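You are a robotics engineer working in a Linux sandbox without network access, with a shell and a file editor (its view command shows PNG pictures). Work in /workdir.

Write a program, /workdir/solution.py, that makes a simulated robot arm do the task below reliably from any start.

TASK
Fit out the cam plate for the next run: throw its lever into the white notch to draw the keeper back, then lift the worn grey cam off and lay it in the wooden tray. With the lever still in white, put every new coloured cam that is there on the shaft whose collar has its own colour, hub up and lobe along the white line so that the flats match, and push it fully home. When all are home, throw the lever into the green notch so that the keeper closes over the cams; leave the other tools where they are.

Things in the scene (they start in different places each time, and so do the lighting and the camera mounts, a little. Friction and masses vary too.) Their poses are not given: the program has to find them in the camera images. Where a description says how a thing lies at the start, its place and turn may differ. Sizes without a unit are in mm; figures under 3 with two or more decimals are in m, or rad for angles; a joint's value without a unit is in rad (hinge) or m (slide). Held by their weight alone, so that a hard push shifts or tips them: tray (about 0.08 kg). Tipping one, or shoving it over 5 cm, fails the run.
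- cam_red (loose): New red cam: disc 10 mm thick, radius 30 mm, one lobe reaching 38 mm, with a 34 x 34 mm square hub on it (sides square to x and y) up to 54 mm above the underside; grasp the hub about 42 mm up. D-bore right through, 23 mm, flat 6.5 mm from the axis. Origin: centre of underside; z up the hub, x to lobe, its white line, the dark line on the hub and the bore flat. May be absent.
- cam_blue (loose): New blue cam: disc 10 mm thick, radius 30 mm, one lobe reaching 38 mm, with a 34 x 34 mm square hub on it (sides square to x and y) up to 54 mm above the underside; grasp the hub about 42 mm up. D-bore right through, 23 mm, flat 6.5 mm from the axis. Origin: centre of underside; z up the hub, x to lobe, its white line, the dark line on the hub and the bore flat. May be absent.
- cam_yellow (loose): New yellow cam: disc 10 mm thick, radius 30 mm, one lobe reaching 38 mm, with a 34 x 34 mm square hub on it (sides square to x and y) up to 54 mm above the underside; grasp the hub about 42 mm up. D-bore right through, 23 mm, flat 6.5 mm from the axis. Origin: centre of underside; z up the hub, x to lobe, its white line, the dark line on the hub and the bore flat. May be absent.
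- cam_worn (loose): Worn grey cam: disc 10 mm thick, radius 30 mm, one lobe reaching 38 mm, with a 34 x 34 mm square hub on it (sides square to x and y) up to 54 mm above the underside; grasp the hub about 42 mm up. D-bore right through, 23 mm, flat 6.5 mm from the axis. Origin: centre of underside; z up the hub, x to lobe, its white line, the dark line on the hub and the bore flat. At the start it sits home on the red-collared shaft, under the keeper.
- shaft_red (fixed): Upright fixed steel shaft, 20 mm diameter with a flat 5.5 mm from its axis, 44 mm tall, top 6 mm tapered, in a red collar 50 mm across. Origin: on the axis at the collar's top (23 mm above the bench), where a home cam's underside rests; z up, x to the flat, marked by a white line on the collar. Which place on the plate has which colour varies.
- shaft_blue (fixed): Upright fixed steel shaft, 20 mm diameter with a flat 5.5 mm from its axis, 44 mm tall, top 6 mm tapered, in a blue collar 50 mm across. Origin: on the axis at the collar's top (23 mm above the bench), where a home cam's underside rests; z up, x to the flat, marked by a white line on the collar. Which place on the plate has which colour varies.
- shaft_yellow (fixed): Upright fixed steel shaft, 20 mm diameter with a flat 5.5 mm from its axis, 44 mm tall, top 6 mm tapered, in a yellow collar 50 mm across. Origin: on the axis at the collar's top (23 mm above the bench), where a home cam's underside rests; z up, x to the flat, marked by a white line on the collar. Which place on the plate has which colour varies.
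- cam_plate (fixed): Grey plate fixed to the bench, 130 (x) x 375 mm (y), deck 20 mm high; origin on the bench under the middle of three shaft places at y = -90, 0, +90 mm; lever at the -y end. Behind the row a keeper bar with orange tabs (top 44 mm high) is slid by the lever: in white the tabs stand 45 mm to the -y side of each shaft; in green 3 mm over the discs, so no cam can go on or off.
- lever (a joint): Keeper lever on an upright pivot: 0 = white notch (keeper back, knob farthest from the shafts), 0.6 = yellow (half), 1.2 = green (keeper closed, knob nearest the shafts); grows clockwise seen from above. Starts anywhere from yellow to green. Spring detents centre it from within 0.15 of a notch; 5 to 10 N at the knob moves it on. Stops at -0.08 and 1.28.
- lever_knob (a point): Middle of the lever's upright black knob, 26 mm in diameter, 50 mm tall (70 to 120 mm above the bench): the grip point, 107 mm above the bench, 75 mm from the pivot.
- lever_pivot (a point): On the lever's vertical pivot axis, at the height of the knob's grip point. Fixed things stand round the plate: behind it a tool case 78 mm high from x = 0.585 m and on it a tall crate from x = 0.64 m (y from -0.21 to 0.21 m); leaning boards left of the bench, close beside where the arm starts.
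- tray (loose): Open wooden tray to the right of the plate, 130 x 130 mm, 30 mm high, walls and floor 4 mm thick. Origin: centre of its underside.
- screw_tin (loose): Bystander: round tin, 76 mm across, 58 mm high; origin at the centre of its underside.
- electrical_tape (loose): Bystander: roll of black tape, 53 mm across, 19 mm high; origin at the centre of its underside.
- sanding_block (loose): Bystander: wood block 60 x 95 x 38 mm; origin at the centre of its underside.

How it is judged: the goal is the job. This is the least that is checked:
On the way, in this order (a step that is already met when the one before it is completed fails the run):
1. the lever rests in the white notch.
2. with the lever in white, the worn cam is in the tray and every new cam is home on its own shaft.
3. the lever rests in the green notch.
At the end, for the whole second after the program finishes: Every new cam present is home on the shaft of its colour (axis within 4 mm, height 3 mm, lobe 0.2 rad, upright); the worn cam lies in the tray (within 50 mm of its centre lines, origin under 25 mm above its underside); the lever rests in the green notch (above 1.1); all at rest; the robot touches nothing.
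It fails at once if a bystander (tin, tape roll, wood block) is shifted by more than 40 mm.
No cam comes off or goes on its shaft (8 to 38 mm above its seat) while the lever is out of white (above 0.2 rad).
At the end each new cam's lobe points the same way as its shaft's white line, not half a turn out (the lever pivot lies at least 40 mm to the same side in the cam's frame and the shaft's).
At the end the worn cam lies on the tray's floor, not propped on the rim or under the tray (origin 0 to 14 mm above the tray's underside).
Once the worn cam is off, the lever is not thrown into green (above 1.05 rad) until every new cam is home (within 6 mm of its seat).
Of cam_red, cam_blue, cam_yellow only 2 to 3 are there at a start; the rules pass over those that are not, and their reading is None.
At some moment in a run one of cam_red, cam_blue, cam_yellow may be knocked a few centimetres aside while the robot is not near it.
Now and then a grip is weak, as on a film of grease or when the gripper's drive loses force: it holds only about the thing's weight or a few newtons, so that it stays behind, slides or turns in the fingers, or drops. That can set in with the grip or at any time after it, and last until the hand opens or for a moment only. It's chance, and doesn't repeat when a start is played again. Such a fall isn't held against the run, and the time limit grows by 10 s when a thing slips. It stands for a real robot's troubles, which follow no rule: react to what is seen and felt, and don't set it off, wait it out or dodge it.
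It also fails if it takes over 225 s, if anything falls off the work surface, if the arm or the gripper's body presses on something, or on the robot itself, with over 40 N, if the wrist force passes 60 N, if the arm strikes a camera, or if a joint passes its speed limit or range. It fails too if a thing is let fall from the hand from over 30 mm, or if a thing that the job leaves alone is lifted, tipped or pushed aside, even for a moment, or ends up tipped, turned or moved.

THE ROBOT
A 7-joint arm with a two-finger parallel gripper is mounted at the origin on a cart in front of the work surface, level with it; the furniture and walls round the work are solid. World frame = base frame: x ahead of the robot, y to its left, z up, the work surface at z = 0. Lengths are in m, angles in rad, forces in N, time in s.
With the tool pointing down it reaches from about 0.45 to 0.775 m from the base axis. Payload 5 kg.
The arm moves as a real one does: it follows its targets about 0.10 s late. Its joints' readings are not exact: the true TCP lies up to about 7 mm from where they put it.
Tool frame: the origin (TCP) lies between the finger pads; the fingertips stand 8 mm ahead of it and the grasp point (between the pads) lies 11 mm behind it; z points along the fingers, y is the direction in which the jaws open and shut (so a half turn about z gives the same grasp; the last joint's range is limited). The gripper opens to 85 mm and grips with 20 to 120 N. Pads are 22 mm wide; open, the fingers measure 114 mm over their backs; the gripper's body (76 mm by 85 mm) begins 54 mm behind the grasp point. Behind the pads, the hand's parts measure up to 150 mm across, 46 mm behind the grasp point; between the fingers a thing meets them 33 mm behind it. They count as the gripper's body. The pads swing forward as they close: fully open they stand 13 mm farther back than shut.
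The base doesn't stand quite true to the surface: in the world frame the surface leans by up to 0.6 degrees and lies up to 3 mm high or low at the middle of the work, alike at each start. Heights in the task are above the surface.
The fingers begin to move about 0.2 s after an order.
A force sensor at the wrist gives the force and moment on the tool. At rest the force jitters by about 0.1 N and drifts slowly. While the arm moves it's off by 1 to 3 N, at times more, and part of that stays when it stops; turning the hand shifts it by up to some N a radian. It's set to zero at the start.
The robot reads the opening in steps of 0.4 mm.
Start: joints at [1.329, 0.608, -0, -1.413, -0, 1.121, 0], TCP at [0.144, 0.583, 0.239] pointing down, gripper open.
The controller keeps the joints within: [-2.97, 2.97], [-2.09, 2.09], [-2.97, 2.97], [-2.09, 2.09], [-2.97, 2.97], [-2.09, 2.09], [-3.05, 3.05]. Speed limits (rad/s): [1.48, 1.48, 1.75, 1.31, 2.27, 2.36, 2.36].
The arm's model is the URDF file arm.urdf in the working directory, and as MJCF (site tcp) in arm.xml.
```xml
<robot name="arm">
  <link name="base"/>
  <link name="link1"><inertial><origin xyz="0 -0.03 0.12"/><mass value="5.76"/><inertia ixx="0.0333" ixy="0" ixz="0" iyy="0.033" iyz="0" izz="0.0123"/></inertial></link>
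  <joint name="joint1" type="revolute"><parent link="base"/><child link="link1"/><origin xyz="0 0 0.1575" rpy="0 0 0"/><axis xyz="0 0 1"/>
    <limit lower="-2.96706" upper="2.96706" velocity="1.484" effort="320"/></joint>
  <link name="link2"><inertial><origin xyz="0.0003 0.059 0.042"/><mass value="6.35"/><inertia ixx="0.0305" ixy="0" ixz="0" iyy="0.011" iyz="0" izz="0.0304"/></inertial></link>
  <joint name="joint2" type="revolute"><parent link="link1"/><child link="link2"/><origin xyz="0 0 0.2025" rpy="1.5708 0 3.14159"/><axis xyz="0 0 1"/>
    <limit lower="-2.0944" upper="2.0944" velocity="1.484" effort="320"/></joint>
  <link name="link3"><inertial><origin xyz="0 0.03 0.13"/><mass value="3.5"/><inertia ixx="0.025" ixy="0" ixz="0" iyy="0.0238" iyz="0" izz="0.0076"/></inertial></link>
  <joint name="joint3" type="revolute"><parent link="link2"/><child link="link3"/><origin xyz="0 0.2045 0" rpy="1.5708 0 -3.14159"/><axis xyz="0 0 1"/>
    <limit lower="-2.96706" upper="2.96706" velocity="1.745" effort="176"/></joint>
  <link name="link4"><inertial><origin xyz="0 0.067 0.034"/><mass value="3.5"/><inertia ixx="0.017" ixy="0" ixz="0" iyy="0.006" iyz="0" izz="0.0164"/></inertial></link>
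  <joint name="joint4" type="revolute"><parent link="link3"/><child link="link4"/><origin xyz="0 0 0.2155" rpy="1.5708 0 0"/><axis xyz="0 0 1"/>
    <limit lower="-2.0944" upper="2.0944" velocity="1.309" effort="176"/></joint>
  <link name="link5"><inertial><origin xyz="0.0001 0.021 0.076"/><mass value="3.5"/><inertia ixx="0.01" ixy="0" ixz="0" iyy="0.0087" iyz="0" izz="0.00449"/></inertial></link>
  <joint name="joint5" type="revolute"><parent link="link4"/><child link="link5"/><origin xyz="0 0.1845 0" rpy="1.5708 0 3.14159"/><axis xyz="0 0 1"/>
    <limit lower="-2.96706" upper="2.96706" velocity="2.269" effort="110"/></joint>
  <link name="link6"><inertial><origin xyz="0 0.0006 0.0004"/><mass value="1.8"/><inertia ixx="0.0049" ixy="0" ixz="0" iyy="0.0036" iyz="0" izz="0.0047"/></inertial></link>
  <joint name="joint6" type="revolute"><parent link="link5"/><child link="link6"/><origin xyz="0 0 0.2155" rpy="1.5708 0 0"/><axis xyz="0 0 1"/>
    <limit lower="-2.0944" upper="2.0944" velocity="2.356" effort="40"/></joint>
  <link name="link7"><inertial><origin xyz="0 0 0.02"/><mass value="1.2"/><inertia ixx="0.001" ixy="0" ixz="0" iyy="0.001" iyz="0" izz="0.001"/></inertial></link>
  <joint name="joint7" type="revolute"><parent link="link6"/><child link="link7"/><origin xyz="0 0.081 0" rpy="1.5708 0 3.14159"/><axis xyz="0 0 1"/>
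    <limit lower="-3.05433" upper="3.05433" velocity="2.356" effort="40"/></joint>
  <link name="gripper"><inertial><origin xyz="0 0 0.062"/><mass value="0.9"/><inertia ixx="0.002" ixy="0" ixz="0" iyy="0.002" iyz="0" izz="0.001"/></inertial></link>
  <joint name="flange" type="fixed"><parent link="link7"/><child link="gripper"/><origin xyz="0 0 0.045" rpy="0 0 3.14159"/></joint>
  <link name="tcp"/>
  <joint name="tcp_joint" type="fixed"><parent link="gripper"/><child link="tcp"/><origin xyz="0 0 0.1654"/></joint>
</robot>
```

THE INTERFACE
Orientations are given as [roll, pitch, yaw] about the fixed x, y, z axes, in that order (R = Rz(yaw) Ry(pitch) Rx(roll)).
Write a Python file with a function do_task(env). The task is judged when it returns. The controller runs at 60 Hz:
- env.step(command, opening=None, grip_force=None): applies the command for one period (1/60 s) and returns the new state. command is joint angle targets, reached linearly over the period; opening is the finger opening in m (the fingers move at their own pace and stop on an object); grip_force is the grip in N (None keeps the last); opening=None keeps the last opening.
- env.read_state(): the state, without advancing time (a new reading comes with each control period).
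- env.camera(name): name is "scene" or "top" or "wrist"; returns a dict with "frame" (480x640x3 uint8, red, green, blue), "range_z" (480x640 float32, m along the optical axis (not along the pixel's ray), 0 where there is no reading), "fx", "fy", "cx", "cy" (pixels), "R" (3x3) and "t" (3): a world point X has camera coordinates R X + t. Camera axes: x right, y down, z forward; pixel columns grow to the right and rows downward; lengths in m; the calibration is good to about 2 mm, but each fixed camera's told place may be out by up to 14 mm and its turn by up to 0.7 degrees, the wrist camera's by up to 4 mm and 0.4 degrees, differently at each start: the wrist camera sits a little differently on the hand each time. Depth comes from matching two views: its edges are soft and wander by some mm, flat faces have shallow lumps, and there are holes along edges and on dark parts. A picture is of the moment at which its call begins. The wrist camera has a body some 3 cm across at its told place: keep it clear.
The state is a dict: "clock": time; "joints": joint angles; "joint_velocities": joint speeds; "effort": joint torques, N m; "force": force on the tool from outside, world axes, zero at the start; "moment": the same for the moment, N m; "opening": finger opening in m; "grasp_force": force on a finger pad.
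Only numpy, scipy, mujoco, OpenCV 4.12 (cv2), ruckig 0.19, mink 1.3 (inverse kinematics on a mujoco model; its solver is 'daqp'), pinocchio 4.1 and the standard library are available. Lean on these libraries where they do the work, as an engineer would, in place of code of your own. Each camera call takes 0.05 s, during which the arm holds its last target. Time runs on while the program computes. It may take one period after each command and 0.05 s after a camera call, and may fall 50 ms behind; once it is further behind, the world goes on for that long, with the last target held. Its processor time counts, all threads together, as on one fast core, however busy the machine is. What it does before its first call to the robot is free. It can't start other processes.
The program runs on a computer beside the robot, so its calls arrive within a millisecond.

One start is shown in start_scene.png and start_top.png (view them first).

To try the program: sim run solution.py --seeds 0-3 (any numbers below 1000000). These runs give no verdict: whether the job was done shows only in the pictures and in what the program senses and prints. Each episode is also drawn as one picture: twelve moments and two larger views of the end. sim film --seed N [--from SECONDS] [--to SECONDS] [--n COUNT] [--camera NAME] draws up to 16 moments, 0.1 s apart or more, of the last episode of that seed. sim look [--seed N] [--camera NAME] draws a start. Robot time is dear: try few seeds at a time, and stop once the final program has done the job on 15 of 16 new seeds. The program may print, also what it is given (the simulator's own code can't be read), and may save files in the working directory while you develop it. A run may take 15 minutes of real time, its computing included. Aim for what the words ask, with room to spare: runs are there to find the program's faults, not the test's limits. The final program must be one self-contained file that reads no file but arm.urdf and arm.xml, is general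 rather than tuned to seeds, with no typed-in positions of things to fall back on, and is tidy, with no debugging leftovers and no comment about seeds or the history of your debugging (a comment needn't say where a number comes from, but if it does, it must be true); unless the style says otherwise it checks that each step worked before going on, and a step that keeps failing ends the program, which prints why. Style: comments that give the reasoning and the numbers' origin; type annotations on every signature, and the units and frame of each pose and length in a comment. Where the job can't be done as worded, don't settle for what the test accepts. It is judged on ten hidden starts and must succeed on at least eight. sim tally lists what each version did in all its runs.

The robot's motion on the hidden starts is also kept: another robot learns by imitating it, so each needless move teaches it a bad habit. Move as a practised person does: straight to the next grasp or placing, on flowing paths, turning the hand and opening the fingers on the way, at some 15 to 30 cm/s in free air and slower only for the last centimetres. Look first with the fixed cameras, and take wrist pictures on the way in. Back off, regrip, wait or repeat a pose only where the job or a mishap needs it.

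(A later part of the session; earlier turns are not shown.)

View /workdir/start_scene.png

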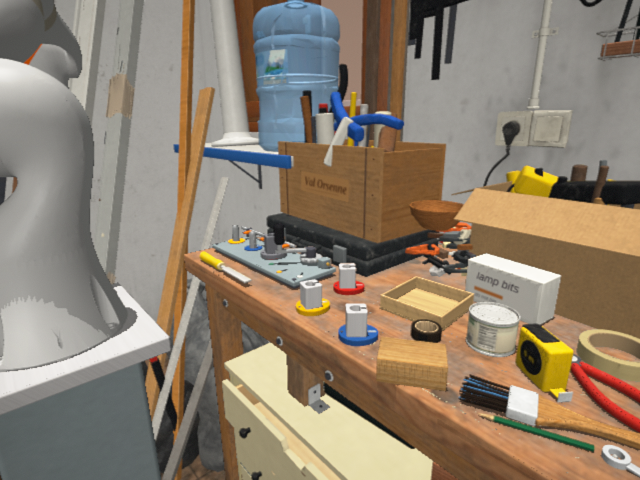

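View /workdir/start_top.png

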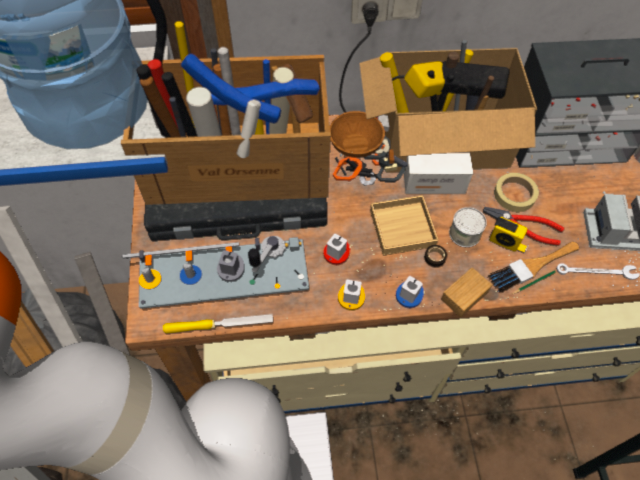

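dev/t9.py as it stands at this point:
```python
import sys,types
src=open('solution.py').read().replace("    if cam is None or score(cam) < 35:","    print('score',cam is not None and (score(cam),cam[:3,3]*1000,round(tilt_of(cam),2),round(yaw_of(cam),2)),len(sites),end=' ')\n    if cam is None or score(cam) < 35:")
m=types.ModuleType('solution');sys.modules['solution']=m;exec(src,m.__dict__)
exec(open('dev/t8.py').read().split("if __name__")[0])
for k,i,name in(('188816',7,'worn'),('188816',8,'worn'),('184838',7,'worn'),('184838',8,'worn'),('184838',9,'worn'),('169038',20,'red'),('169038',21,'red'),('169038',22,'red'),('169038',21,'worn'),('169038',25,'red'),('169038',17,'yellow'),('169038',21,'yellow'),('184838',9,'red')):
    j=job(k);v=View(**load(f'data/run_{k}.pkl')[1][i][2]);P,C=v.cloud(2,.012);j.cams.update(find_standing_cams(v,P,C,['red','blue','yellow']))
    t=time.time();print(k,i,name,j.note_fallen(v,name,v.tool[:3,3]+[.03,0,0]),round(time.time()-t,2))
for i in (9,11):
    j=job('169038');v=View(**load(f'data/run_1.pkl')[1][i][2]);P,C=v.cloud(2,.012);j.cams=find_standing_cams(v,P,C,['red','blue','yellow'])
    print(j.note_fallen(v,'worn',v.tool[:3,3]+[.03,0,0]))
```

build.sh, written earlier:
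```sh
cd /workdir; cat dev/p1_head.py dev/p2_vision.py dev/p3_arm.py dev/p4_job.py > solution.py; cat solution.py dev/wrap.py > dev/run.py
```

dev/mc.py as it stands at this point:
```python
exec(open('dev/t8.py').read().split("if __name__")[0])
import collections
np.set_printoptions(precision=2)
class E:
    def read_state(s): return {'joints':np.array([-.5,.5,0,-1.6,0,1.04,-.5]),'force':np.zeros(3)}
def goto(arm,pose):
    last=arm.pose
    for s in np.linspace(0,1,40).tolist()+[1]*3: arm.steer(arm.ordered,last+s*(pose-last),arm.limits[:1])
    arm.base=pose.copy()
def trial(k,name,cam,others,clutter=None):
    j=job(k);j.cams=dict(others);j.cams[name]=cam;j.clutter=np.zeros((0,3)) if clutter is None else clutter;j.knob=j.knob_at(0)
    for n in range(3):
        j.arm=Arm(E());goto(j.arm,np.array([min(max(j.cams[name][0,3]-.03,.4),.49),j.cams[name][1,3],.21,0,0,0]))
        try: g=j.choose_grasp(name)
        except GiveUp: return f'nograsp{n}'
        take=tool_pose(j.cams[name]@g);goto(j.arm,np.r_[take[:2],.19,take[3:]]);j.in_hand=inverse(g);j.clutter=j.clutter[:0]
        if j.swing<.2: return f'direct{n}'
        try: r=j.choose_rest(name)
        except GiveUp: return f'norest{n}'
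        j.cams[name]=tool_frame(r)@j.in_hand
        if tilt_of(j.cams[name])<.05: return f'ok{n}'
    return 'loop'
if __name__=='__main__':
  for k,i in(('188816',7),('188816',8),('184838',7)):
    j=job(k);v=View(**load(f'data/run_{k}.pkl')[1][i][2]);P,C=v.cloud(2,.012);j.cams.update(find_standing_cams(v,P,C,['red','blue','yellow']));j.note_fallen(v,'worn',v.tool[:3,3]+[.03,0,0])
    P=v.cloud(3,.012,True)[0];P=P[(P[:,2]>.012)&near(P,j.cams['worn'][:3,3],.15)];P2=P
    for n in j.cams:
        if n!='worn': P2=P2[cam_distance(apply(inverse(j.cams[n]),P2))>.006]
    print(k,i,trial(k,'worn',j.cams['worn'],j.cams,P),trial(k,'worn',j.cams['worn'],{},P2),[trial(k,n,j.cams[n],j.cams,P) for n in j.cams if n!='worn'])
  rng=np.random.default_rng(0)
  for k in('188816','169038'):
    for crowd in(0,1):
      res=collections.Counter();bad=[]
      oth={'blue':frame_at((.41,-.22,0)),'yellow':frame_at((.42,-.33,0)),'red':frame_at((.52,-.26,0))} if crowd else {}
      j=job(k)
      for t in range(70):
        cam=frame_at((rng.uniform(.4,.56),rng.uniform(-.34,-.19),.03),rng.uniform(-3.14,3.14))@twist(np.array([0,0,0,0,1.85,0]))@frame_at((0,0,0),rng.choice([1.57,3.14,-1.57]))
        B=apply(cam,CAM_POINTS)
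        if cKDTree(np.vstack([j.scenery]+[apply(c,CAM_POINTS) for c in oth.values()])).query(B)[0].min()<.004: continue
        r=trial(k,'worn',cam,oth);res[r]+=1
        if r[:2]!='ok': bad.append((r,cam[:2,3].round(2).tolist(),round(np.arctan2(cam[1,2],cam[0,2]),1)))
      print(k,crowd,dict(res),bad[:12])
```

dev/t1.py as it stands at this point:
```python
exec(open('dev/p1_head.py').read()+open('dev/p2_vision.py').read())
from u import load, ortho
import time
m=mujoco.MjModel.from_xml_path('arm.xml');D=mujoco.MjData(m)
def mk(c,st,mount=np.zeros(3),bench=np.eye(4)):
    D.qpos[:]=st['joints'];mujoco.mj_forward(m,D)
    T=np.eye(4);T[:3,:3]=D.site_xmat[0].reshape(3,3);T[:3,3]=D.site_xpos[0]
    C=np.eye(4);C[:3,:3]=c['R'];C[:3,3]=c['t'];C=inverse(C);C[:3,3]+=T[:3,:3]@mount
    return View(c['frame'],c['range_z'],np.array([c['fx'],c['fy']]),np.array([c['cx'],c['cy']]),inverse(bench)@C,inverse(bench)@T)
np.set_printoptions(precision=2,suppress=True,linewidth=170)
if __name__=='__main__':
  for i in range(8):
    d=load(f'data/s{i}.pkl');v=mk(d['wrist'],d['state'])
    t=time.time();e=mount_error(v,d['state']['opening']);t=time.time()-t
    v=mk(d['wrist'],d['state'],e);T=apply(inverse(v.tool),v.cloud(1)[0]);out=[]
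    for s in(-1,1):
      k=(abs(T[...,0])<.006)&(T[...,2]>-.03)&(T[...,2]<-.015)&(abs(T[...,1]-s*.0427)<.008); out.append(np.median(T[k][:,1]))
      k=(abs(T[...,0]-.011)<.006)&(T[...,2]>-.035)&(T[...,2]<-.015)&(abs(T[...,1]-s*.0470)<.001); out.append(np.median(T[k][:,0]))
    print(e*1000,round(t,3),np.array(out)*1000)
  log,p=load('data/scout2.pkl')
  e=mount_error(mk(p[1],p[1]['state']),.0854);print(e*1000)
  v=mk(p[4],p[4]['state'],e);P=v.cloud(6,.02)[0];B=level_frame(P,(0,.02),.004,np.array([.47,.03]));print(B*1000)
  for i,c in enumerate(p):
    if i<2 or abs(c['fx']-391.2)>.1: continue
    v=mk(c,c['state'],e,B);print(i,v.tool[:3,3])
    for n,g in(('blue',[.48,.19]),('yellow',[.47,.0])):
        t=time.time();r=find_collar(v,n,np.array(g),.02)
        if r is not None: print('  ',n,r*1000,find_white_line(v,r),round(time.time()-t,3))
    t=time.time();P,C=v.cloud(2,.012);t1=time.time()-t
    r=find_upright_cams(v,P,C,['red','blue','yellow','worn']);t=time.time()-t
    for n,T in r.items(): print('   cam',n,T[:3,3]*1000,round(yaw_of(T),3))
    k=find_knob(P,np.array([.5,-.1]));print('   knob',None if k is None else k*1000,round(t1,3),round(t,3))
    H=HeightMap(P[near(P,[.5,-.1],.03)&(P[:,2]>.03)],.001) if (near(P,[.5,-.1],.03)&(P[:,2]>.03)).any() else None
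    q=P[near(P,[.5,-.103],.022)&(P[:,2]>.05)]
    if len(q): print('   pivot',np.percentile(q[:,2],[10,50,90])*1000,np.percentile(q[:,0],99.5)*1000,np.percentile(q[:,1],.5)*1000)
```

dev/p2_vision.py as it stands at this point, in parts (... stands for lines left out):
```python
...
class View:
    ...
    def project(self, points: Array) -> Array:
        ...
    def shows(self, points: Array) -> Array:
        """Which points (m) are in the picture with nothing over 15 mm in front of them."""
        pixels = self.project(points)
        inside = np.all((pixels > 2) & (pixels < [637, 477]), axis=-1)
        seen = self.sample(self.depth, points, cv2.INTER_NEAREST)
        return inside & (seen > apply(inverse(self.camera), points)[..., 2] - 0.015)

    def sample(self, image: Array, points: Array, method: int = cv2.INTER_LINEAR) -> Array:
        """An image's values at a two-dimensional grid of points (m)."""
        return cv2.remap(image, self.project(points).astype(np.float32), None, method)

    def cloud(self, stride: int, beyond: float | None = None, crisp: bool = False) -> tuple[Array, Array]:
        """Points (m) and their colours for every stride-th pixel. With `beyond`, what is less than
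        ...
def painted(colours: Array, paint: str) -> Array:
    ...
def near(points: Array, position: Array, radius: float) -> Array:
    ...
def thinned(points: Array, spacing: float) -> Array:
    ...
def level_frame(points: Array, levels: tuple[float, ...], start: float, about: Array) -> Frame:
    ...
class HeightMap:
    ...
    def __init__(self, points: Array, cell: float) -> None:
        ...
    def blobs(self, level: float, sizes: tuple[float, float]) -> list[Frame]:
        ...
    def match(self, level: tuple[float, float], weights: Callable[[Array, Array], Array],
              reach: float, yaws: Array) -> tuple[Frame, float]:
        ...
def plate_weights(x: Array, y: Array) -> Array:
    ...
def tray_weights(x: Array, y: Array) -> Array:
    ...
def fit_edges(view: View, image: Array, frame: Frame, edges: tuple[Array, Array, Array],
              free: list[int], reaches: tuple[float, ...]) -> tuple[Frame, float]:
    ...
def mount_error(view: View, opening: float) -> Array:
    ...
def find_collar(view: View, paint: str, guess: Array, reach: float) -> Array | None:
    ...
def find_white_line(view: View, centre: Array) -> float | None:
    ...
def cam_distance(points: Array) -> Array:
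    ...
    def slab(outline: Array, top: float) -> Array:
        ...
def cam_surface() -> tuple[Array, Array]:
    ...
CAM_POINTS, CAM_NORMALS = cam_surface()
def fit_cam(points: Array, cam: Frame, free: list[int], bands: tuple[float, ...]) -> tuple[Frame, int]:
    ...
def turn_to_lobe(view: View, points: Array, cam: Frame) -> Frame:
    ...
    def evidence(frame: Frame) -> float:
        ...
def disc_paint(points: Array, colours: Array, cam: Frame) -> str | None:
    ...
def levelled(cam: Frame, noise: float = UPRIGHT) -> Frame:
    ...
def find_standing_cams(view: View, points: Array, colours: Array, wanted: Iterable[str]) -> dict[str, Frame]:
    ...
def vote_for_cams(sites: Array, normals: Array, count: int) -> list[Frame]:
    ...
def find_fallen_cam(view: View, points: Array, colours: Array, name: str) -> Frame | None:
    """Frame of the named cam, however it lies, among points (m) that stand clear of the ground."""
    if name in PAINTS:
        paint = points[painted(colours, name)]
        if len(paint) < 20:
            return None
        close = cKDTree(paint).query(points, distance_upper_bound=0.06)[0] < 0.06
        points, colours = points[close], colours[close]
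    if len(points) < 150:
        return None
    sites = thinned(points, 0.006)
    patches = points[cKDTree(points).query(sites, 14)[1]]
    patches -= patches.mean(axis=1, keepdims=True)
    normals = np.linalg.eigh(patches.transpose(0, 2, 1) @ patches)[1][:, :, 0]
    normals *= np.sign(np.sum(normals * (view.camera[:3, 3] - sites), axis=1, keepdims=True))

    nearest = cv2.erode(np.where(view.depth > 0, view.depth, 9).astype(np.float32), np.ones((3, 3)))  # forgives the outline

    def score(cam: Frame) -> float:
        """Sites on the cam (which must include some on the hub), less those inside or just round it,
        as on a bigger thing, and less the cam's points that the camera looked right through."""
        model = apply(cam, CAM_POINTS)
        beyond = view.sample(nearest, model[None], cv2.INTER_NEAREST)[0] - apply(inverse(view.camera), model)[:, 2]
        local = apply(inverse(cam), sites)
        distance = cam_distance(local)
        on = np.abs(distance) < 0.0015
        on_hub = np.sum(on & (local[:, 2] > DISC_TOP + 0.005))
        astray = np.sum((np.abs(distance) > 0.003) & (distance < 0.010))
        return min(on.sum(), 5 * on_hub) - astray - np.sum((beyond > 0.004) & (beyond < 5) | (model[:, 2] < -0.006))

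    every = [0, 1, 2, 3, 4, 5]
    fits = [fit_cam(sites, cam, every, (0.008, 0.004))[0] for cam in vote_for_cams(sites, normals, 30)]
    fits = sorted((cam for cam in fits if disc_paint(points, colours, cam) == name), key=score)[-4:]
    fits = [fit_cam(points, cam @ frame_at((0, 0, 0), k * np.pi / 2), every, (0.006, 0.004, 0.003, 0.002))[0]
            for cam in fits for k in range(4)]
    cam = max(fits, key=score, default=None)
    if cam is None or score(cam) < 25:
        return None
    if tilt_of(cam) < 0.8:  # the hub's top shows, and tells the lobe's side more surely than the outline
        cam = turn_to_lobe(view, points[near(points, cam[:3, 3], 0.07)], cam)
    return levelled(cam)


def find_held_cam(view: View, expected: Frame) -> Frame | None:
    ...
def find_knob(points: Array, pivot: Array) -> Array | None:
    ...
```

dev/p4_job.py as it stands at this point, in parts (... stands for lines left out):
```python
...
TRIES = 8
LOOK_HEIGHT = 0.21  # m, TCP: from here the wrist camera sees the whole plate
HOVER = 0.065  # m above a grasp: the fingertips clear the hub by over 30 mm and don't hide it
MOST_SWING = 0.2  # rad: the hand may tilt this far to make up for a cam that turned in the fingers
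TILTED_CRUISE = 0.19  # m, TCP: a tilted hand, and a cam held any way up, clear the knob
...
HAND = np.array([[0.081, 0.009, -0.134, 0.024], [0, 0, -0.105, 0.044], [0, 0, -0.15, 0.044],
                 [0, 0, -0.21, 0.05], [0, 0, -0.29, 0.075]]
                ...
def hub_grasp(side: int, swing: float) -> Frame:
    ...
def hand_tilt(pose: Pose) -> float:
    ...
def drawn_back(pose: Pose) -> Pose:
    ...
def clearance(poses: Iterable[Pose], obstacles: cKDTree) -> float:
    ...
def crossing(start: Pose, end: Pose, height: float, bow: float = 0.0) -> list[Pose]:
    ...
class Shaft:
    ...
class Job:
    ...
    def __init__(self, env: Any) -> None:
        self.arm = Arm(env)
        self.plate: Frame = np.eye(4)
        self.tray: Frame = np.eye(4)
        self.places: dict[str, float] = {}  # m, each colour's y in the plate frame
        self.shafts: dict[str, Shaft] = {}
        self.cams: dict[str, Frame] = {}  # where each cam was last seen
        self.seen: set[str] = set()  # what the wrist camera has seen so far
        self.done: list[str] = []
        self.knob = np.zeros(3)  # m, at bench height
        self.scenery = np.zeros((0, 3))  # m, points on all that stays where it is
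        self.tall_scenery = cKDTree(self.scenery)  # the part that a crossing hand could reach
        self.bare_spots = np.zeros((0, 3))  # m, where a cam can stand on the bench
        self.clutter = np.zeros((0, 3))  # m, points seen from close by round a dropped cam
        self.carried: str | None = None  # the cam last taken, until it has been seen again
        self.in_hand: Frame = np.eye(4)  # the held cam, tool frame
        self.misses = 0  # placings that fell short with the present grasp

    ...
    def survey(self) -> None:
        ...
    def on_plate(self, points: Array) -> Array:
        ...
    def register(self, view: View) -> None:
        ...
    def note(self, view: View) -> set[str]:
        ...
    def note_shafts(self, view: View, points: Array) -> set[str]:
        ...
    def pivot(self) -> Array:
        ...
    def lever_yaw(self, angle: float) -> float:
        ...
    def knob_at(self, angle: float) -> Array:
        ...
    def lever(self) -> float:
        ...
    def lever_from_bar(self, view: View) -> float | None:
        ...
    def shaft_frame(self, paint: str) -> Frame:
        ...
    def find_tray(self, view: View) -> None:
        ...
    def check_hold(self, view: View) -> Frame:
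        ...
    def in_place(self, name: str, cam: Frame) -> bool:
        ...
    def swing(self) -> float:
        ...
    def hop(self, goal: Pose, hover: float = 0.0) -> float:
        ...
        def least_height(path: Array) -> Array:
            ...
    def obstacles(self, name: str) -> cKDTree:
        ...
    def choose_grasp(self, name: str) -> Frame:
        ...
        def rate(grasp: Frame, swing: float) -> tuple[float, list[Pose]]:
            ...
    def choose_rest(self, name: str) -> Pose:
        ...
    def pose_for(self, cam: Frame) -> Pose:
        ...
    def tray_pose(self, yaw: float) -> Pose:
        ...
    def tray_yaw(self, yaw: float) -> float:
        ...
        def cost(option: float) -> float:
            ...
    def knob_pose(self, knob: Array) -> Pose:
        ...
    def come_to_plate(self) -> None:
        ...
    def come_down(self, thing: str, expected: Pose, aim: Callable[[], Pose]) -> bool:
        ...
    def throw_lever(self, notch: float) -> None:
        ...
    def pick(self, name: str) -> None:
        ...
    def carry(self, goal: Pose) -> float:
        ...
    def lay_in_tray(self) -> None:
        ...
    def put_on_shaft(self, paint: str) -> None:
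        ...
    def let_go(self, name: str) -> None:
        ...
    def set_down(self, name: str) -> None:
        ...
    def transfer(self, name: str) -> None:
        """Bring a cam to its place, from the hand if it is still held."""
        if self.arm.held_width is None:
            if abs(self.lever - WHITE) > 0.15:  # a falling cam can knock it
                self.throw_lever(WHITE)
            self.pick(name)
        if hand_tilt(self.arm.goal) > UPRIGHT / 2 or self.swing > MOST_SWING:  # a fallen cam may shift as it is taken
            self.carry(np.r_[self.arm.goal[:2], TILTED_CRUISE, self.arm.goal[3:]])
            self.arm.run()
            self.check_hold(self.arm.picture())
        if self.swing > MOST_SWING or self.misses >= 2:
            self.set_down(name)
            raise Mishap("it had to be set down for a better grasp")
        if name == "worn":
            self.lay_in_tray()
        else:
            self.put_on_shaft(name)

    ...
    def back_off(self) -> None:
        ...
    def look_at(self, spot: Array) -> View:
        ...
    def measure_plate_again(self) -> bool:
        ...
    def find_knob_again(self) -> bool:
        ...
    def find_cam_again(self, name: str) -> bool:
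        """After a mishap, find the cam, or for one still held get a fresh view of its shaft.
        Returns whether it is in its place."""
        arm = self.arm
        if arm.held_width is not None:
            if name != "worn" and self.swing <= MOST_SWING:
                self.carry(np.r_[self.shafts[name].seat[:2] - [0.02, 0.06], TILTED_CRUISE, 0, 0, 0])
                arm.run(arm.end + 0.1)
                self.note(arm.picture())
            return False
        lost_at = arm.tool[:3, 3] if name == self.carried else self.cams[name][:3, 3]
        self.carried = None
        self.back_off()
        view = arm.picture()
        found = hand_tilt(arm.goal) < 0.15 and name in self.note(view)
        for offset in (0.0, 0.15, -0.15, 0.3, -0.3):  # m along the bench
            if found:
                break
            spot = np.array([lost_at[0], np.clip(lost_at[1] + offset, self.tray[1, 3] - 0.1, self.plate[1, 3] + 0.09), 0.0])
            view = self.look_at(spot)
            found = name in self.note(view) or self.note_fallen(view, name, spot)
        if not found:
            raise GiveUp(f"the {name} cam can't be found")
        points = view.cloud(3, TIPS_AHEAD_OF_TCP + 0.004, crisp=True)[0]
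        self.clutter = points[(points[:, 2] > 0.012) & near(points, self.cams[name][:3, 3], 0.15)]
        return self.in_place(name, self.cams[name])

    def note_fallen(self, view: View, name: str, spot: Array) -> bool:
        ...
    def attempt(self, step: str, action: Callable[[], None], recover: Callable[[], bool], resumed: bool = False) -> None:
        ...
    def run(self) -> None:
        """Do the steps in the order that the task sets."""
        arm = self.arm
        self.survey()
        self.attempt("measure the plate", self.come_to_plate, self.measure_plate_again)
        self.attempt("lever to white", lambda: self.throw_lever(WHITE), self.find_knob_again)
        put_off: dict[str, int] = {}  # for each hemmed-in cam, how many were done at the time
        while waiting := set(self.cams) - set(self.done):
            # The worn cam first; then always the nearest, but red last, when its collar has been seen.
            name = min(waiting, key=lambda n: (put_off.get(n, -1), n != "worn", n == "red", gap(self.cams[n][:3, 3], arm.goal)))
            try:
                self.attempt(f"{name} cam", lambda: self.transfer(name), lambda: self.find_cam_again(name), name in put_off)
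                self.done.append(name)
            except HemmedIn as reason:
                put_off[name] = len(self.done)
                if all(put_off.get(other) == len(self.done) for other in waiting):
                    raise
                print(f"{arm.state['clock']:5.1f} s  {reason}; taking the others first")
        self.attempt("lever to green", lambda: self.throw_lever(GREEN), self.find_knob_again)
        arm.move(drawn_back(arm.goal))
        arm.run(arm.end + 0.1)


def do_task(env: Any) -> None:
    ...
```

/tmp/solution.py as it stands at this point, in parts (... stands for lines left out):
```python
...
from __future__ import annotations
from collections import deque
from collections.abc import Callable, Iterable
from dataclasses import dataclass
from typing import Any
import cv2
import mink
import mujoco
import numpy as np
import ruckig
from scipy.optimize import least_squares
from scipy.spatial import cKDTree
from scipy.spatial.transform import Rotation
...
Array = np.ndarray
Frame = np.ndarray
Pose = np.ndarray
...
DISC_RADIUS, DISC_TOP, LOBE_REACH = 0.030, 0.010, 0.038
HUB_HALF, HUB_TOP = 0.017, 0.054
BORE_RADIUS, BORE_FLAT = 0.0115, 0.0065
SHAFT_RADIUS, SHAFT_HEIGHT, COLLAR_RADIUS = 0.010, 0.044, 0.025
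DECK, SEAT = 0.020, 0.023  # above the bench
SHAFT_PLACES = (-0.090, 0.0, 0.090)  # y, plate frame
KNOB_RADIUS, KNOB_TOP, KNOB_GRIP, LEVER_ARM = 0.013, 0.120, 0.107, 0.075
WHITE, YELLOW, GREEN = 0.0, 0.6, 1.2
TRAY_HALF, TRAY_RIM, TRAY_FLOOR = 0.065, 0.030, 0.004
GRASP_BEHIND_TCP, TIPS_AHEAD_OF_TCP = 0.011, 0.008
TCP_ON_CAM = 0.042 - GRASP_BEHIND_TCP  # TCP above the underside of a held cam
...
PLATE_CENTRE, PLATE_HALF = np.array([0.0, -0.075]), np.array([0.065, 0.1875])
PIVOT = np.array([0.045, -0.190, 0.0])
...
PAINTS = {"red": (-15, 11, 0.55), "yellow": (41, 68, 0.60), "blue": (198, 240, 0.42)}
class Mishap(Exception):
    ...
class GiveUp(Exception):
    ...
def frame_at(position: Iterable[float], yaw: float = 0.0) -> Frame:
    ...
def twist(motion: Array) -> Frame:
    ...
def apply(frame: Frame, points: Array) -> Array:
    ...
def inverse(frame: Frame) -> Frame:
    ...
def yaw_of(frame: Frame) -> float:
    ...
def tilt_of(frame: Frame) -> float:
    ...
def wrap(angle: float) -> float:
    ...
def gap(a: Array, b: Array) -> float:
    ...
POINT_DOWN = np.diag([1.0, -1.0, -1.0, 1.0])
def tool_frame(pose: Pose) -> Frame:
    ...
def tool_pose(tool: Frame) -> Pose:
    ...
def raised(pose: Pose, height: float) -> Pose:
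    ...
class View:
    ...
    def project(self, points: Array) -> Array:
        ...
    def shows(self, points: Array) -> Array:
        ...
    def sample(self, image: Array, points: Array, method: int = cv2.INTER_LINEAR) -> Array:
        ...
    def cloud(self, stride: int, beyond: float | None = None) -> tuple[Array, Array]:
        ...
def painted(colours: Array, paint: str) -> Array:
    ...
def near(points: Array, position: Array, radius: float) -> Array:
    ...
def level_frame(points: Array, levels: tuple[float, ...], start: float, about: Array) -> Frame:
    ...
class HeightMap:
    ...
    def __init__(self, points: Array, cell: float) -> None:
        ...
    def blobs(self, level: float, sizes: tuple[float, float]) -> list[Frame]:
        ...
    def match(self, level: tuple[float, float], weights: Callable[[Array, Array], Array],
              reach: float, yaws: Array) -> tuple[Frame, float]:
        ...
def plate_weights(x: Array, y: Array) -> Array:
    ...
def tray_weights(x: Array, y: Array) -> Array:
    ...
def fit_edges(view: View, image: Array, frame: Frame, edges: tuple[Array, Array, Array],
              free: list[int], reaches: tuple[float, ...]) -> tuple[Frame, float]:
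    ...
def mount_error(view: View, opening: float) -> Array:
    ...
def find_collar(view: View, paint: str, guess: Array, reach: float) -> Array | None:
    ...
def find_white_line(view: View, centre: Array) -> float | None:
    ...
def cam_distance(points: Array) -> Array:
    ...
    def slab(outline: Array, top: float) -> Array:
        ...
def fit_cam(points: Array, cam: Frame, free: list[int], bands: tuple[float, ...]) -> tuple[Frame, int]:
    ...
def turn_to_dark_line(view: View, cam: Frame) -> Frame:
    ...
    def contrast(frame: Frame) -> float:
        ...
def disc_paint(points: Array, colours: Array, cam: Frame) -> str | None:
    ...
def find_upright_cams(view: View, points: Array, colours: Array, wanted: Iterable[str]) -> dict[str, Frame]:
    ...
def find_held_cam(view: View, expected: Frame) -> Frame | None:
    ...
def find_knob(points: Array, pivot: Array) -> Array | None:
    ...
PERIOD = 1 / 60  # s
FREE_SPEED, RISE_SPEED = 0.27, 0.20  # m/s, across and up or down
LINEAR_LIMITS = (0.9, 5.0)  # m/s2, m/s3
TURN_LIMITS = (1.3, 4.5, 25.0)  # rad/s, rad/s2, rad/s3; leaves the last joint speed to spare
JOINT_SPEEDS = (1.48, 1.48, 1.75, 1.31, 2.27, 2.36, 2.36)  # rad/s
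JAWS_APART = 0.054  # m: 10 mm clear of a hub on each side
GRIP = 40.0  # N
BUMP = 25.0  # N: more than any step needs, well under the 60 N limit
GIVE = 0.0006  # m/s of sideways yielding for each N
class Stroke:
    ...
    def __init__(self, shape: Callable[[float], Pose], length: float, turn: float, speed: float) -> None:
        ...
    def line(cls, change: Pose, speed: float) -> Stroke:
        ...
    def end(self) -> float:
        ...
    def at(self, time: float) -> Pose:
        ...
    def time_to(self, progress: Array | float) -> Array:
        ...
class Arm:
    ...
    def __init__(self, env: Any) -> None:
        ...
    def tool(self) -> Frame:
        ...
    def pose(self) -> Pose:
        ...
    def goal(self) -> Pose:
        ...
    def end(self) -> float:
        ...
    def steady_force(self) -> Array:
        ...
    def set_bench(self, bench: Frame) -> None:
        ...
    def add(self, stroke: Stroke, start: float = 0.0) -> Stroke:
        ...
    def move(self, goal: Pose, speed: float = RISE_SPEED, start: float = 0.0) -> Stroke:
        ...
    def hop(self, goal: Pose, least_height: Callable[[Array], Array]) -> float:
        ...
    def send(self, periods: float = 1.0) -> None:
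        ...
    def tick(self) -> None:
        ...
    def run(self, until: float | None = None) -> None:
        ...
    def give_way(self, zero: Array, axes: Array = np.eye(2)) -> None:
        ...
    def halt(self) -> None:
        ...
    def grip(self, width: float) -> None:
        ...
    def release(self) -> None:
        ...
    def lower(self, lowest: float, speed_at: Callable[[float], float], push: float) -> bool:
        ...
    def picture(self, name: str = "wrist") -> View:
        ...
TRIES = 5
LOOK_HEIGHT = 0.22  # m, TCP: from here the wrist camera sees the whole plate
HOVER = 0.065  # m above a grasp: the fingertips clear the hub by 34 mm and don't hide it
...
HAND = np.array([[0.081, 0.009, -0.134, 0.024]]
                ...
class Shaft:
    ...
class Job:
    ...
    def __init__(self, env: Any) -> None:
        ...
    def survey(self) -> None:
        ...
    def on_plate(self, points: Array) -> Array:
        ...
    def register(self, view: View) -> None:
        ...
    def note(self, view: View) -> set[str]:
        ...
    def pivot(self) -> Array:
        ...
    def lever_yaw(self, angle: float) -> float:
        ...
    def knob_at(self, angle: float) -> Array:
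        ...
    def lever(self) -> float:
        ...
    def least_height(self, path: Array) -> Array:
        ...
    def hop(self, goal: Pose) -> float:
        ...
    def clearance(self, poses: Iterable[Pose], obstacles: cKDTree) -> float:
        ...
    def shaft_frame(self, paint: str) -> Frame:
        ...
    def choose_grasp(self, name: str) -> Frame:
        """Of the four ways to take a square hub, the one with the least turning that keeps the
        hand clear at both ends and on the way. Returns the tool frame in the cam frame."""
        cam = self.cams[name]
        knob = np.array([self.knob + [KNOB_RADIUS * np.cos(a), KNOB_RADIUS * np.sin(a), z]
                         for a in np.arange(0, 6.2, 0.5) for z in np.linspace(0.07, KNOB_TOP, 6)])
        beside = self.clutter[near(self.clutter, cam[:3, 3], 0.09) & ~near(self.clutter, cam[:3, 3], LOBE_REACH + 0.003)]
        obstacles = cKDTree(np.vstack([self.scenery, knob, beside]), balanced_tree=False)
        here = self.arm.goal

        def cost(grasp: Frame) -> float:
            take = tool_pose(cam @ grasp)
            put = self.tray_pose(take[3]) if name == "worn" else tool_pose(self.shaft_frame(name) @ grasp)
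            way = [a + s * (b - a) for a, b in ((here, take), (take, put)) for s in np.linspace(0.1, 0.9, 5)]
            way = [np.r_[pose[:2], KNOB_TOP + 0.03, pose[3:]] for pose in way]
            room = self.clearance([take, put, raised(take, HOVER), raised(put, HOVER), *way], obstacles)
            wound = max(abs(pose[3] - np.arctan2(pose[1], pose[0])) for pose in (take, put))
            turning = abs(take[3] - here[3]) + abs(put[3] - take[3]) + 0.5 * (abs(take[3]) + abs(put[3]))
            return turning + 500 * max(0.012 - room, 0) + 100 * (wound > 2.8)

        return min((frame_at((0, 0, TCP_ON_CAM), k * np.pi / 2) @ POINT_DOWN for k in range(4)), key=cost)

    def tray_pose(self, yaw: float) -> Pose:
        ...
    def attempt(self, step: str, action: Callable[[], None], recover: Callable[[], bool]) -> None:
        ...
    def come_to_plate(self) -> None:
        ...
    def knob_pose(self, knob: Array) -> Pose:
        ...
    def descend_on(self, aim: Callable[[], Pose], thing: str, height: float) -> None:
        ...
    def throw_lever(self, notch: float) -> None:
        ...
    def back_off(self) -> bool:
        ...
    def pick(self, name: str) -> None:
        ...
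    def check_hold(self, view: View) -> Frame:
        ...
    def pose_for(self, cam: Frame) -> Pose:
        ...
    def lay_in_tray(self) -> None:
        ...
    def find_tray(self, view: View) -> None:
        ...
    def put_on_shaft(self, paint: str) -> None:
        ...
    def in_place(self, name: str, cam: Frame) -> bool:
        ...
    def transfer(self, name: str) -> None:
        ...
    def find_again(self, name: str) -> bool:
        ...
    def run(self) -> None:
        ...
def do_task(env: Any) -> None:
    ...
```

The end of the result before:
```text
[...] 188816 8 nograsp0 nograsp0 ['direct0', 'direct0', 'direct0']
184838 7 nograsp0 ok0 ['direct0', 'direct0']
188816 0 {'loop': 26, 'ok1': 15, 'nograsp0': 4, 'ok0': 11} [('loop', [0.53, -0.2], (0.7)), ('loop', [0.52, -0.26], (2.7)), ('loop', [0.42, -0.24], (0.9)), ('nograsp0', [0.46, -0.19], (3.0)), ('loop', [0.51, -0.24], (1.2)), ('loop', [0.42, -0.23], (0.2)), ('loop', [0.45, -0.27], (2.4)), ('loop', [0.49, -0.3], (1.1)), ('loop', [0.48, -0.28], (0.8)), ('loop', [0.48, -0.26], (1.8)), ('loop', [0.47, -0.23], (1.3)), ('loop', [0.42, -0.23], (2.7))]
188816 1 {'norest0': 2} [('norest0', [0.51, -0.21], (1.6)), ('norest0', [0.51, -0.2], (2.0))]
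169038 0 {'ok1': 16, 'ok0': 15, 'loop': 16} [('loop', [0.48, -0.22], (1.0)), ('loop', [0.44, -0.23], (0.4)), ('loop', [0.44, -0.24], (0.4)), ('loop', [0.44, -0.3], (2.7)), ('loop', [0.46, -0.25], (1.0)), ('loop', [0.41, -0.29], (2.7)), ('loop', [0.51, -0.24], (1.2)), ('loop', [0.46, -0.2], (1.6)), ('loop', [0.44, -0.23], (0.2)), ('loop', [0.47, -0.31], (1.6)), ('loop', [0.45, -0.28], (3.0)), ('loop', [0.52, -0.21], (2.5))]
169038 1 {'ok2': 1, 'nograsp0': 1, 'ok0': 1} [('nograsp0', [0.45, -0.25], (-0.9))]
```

```bash
cd /workdir; sed -n '/def obstacles/,/def pose_for/p' solution.py; cat > dev/t10.py <<'E'
exec(open('dev/mc.py').read().split("if __name__=='__main__':\n  for k,i")[0])
np.set_printoptions(precision=0)
for k,i in(('188816',7),('188816',8)):
    j=job(k);v=View(**load(f'data/run_{k}.pkl')[1][i][2]);P,C=v.cloud(2,.012);j.note_fallen(v,'worn',v.tool[:3,3]+[.03,0,0]);cam=j.cams['worn'];j.cams={'worn':cam};j.clutter=j.clutter[:0];ob=j.obstacles('worn')
    print('crate x',[np.percentile(j.scenery[(abs(j.scenery[:,1]-y)<.03)&(j.scenery[:,2]>.15)&(j.scenery[:,2]<.35),0],1).round(3) for y in(-.19,0,.15)])
    for sz in(.8,1.1,1.4,1.7,2.0):
      for side in range(4):
        for sw in(sz,-sz):
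          t=tool_pose(cam@hub_grasp(side,sw))
          if hand_tilt(t)<1:
            c=apply(tool_frame(t),HAND[:,:3]);print(side,sw,round(hand_tilt(t),2),round(t[3],1),(np.minimum(ob.query(c)[0],c[:,2]-.004)-HAND[:,3])*1000)
E
python dev/t10.py | sed 's/np.float64//g'
```

```text
    def obstacles(self, name: str) -> cKDTree:
        """Points on all that the hand must keep clear of while it handles a cam."""
        knob = [self.knob + [KNOB_RADIUS * np.cos(a), KNOB_RADIUS * np.sin(a), z]
                for a in np.arange(0, 6.2, 0.5) for z in np.linspace(0.07, KNOB_TOP, 6)]
        others = [apply(cam, CAM_POINTS) for other, cam in self.cams.items() if other != name]
        fixed = np.vstack([self.scenery[~self.on_plate(self.scenery)] if self.on_plate(self.cams[name][:3, 3])
                           else self.scenery, self.clutter])
        fixed = fixed[cam_distance(apply(inverse(self.cams[name]), fixed)) > 0.006]
        return cKDTree(np.vstack([fixed, knob, *others]), balanced_tree=False, compact_nodes=False)

    def choose_grasp(self, name: str) -> Frame:
        """A grasp (tool frame in the cam frame) that the arm can reach with the hand clear: along
        the hub if that can be done, and then the side that takes the least turning."""
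        cam, here, obstacles = self.cams[name], self.arm.goal, self.obstacles(name)

        def rate(grasp: Frame, swing: float) -> tuple[float, list[Pose]]:
            """A grasp's cost (about rad of turning) and the poses that the hand must pass."""
            take = tool_pose(cam @ grasp)
            if hand_tilt(take) > 1.0:
                return np.inf, []
            poses, cost = [drawn_back(take), take], abs(take[3] - here[3]) + 0.5 * abs(take[3])
            if swing == 0:
                put = self.tray_pose(self.tray_yaw(take[3])) if name == "worn" else tool_pose(self.shaft_frame(name) @ grasp)
                poses += [drawn_back(put), put]
                cost += abs(put[3] - take[3]) + 0.5 * abs(put[3])
                if name != "worn":  # a camera that trails the hand can't see the shaft on the way in
                    cost += 2.0 * max(-put[3] - 0.3, 0)
            tilted = hand_tilt(take) > UPRIGHT / 2
            way_in = crossing(here, poses[0], TILTED_CRUISE) if tilted else []
            room = clearance(way_in[1:] + poses, obstacles)
            if room < (-0.003 if tilted else -0.006):  # the spheres are roomier than the hand
                return np.inf, []
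            return cost + 500 * max(0.012 - room, 0), way_in[-1:] + poses[:3]

        for size in (0.0, 0.3, 0.55, 0.8, 0.95, 1.1, 1.4, 1.7, 2.0):
            grasps = [(hub_grasp(side, swing), swing) for side in range(4) for swing in {size, -size}]
            for (cost, way), grasp in sorted(((rate(*grasp), grasp[0]) for grasp in grasps), key=lambda rated: rated[0][0]):
                if cost < np.inf and self.arm.can_follow(way):
                    return grasp
        raise HemmedIn(f"the hand can't get at the {name} cam where it lies")

    def choose_rest(self, name: str) -> Pose:
        """A pose that stands the held cam on bare bench, or the worn one in the tray. If the wrist can't
        tilt that far, one that lays it down again with its hub along the bench, as suits a tilted hand."""
        here, obstacles = self.arm.goal, self.obstacles(name)
        spots = self.bare_spots[obstacles.query(self.bare_spots + [0, 0, 0.02])[0] > 0.055]
        spots = sorted(spots, key=lambda spot: gap(spot, here))[:40]
        in_tray = [self.tray[:3, 3] + [0, 0, TRAY_FLOOR]] if name == "worn" else []
        held = tool_frame(here) @ self.in_hand
        held[:3, 3] = 0.0
        standing = [frame_at((0, 0, 0), yaw) for yaw in np.arange(12) * np.pi / 6]
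        lying = [frame_at((0, 0, 0), heading - np.arctan2(held[1, 2], held[0, 2])) @ held for heading in (-np.pi / 2, np.pi / 2)]
        for attitudes, places in ((standing, in_tray), (standing, spots), (lying, spots)):
            rests = []
            for attitude in attitudes:
                body = apply(attitude, CAM_POINTS)
                foot = np.r_[(body[:, :2].min(axis=0) + body[:, :2].max(axis=0)) / 2, body[:, 2].min()]
                rests += [self.pose_for(frame_at(spot - foot) @ attitude) for spot in places]
            rests = [rest for rest in rests if hand_tilt(rest) < 1.15 and clearance([rest], obstacles) > 0.003]
            for rest in sorted(rests, key=lambda rest: np.linalg.norm((rest - here) * [5, 5, 0, 1, 1, 1])):
                way = [*crossing(here, rest, TILTED_CRUISE), raised(rest, HOVER), drawn_back(rest)]
                if clearance(way, obstacles) > 0.008 and self.arm.can_follow([way[0], way[-3], rest, way[-1]]):
                    return rest
        raise GiveUp(f"there is no room to set the {name} cam down")

    def pose_for(self, cam: Frame) -> Pose:
crate x [(0.619), (0.625), (0.618)]
1 -1.1 0.75 -0.7 [  6.  16.   1. -23. -32.  -3.  -8. -14.   3.  24.  31.]
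3 1.1 0.75 2.5 [ 23.  16.   1. -23. -32.   3.  24.  31.  -3.  -8. -14.]
1 -1.4 0.45 -0.7 [ 16.  11.  18.  23.  16.  -2. -12. -17.   4.  29.  42.]
3 1.4 0.45 2.5 [ 42.  11.  18.  23.  16.   4.  29.  42.  -2. -12. -17.]
1 -1.7 0.15 -0.7 [ 24.  13.  12.   4. -15.  -2. -12. -12.   4.  32.  51.]
3 1.7 0.15 2.5 [ 64.  13.  12.   4. -15.   4.  32.  51.  -2. -12. -12.]
1 -2.0 0.15 -0.7 [ 46.  19.  32.  26.  16.  -2.  -5. -12.   4.  32.  55.]
3 2.0 0.15 2.5 [ 22.  19.  32.  26.  16.   4.  32.  55.  -2.  -5. -12.]
crate x [(0.619), (0.625), (0.618)]
1 -1.1 0.74 -1.0 [ 11.  33.  28.   2. -27.  -7.  -3.  -0.   3.  23.  33.]
3 1.1 0.74 2.1 [ 34.  33.  28.   2. -27.   3.  23.  33.  -7.  -3.  -0.]
1 -1.4 0.44 -1.0 [53. 23. 36. 46. 47. -7. -8. -6.  4. 29. 47.]
3 1.4 0.44 2.1 [39. 23. 36. 46. 47.  4. 29. 47. -7. -8. -6.]
1 -1.7 0.14 -1.0 [ 55.  18.  21.  16.   3.  -7. -10. -10.   4.  31.  54.]
3 1.7 0.14 2.1 [ 58.  18.  21.  16.   3.   4.  31.  54.  -7. -10. -10.]
1 -2.0 0.16 -1.0 [ 62.  16.  29.  23.  12.  -7.  -9. -16.   4.  31.  54.]
3 2.0 0.16 2.1 [ 18.  16.  29.  23.  12.   4.  31.  54.  -7.  -9. -16.]
```

```bash
cd /workdir; cat > dev/t11.py <<'E'
exec(open('dev/t8.py').read().split("if __name__")[0])
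np.set_printoptions(precision=0)
for f in sorted(glob.glob('data/job_*')):
    k=f[9:-4];j=job(k);S=j.scenery;out=[]
    for y in(-.17,0,.15):
      for z in(.17,.27):
        q=S[(abs(S[:,1]-y)<.03)&(abs(S[:,2]-z)<.03)&(S[:,0]<.66),0];out.append((np.percentile(q,[0,50])*1000).round().astype(int).tolist())
    q=S[(abs(S[:,0]-.65)<.02)&(abs(S[:,2]-.2)<.05)&(S[:,1]>-.3),1]
    # crate face as the wrist camera sees it
    W=[]
    for t,n,d in load(f'data/run_{k}.pkl')[1][3:]:
        P=View(**d).cloud(4,.06,True)[0];W.append(P[(P[:,2]>.1)&(P[:,2]<.3)&(P[:,0]>.6)&(P[:,0]<.67)&(abs(P[:,1])<.25)])
    W=np.vstack(W)
    print(k,out,round(q.min()*1000),'wrist',len(W),np.percentile(W[:,0],[2,50])*1000 if len(W) else '')
E
python dev/t11.py
```

```text
158196 [[620, 623], [620, 628], [627, 630], [629, 636], [634, 641], [619, 643]] -222 wrist 170 [620. 632.]
168343 [[617, 622], [618, 627], [626, 631], [624, 635], [632, 639], [615, 639]] -222 wrist 162 [621. 634.]
169038 [[620, 627], [623, 628], [632, 635], [626, 635], [631, 643], [617, 640]] -229 wrist 2235 [617. 622.]
184838 [[622, 631], [624, 633], [632, 640], [631, 641], [635, 646], [623, 648]] -231 wrist 69 [621. 623.]
188816 [[616, 626], [619, 627], [625, 632], [630, 635], [634, 642], [618, 642]] -230 wrist 161 [621. 633.]
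```

```bash
cd /workdir; python - <<'E'
def sub(s,a,b):
    assert a in s, a
    return s.replace(a,b)
s=open('dev/p2_vision.py').read()
s=sub(s,'''    def sample(self''','''    def sees_through(self, points: Array) -> Array:
        """Which points (m) are in empty space, by over 4 mm along the line of sight and a pixel across."""
        nearest = cv2.erode(np.where(self.depth > 0, self.depth, np.float32(np.inf)), np.ones((3, 3)))
        seen = self.sample(nearest, points[None], cv2.INTER_NEAREST)[0]
        return np.isfinite(seen) & (seen > 0) & (seen > apply(inverse(self.camera), points)[:, 2] + 0.004)

    def sample(self''')
s=sub(s,'''    nearest = cv2.erode(np.where(view.depth > 0, view.depth, 9).astype(np.float32), np.ones((3, 3)))  # forgives the outline

''','')
s=sub(s,'''        beyond = view.sample(nearest, model[None], cv2.INTER_NEAREST)[0] - apply(inverse(view.camera), model)[:, 2]
''','')
s=sub(s,"np.sum((beyond > 0.004) & (beyond < 5) | (model[:, 2] < -0.006))","np.sum(view.sees_through(model) | (model[:, 2] < -0.006))")
open('dev/p2_vision.py','w').write(s)
s=open('dev/p4_job.py').read()
s=sub(s,"(0.0, 0.3, 0.55, 0.8, 0.95, 1.1, 1.4, 1.7, 2.0)","(0.0, 0.3, 0.55, 0.8, 0.95, 1.1, 1.25, 1.4, 1.55, 1.7, 1.85, 2.0)")
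s=sub(s,'''            for rest in sorted(rests, key''','''            if attitudes is lying:
                rests = [rest for rest in rests if can_be_righted(tool_frame(rest) @ self.in_hand)]
            for rest in sorted(rests, key''')
s=sub(s,'''        for attitudes, places in''','''
        def can_be_righted(cam: Frame) -> bool:
            takes = [tool_pose(cam @ hub_grasp(side, 1.1)) for side in range(4)]
            return any(hand_tilt(take) < 1.0 and clearance([take, drawn_back(take)], obstacles) > 0.0 for take in takes)

        for attitudes, places in''')
s=sub(s,'''        self.clutter = points[(points[:, 2] > 0.012)''','''        self.scenery = self.scenery[~view.sees_through(self.scenery)]  # the top camera's smear would block good grasps
        self.clutter = points[(points[:, 2] > 0.012)''')
s=sub(s,'''            self.pick(name)
''','''            cam = self.cams[name]
            others = set(self.cams) - {name, *self.done, *self.put_off}
            if others and tilt_of(cam) > 1.0 and not self.on_plate(cam[:3, 3]):
                raise HemmedIn(f"the {name} cam is on its side, and righting it takes room")
            self.pick(name)
''')
s=sub(s,"        put_off: dict[str, int] = {}  # for each hemmed-in cam, how many were done at the time\n","        put_off = self.put_off\n")
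s=sub(s,"        self.done: list[str] = []\n","        self.done: list[str] = []\n        self.put_off: dict[str, int] = {}  # for each hemmed-in cam, how many were done at the time\n")
open('dev/p4_job.py','w').write(s)
s=open('dev/mc.py').read()
s=s.replace("def trial(k,name,cam,others,clutter=None):\n    j=job(k);","def trial(k,name,cam,others,clutter=None):\n    j=job(k)\n    if clutter is not None: j.scenery=j.scenery[~v.sees_through(j.scenery)]\n    ").replace("for crowd in(0,1)","for crowd in(0,)").replace("for k in('188816','169038'):","for k in('188816','169038','184838','168343'):").replace("range(70)","range(50)")
open('dev/mc.py','w').write(s)
E
sh dev/build.sh; python dev/t9.py | sed 's/array//g;s/np.int64//g' | cut -c1-90; python dev/mc.py | sed 's/np.float64//g'
```

```text
188816 7 worn True 1.13
188816 8 worn True 1.45
184838 7 worn True 1.33
184838 8 worn True 1.38
184838 9 worn False 1.43
169038 20 red False 0.61
169038 21 red False 0.01
169038 22 red True 0.64
169038 21 worn False 1.12
169038 25 red True 0.54
169038 17 yellow False 0.4
169038 21 yellow False 0.87
184838 9 red False 0.02
True
True
188816 7 nograsp0 nograsp0 ['direct0', 'direct0', 'direct0']
188816 8 nograsp0 nograsp0 ['direct0', 'direct0', 'direct0']
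184838 7 nograsp0 ok0 ['direct0', 'direct0']
188816 0 {'ok1': 24, 'loop': 5, 'ok0': 7, 'nograsp0': 1} [('loop', [0.42, -0.24], (0.9)), ('loop', [0.46, -0.19], (3.0)), ('loop', [0.45, -0.27], (2.4)), ('loop', [0.42, -0.23], (2.7)), ('nograsp0', [0.49, -0.3], (-1.6)), ('loop', [0.44, -0.23], (2.8))]
169038 0 {'ok1': 8, 'nograsp0': 3, 'loop': 14, 'ok0': 10} [('nograsp0', [0.52, -0.21], (-1.6)), ('loop', [0.42, -0.24], (1.3)), ('loop', [0.41, -0.19], (0.4)), ('loop', [0.4, -0.22], (3.0)), ('loop', [0.41, -0.27], (1.5)), ('loop', [0.41, -0.28], (2.3)), ('loop', [0.48, -0.2], (1.7)), ('nograsp0', [0.51, -0.29], (1.3)), ('loop', [0.47, -0.26], (1.8)), ('loop', [0.5, -0.24], (2.6)), ('nograsp0', [0.49, -0.32], (-0.6)), ('loop', [0.51, -0.22], (3.0))]
184838 0 {'ok2': 7, 'loop': 6, 'ok0': 5, 'ok1': 12, 'nograsp0': 3} [('loop', [0.42, -0.29], (1.4)), ('loop', [0.4, -0.29], (3.1)), ('loop', [0.55, -0.23], (3.0)), ('loop', [0.49, -0.26], (1.1)), ('loop', [0.52, -0.32], (0.8)), ('nograsp0', [0.53, -0.31], (-2.7)), ('nograsp0', [0.46, -0.25], (0.2)), ('nograsp0', [0.46, -0.25], (0.6)), ('loop', [0.55, -0.27], (1.7))]
168343 0 {'ok1': 22, 'ok0': 15, 'loop': 2, 'nograsp0': 1, 'norest1': 1} [('loop', [0.44, -0.3], (2.7)), ('loop', [0.41, -0.29], (2.7)), ('nograsp0', [0.54, -0.25], (1.8)), ('norest1', [0.52, -0.21], (2.5))]
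```

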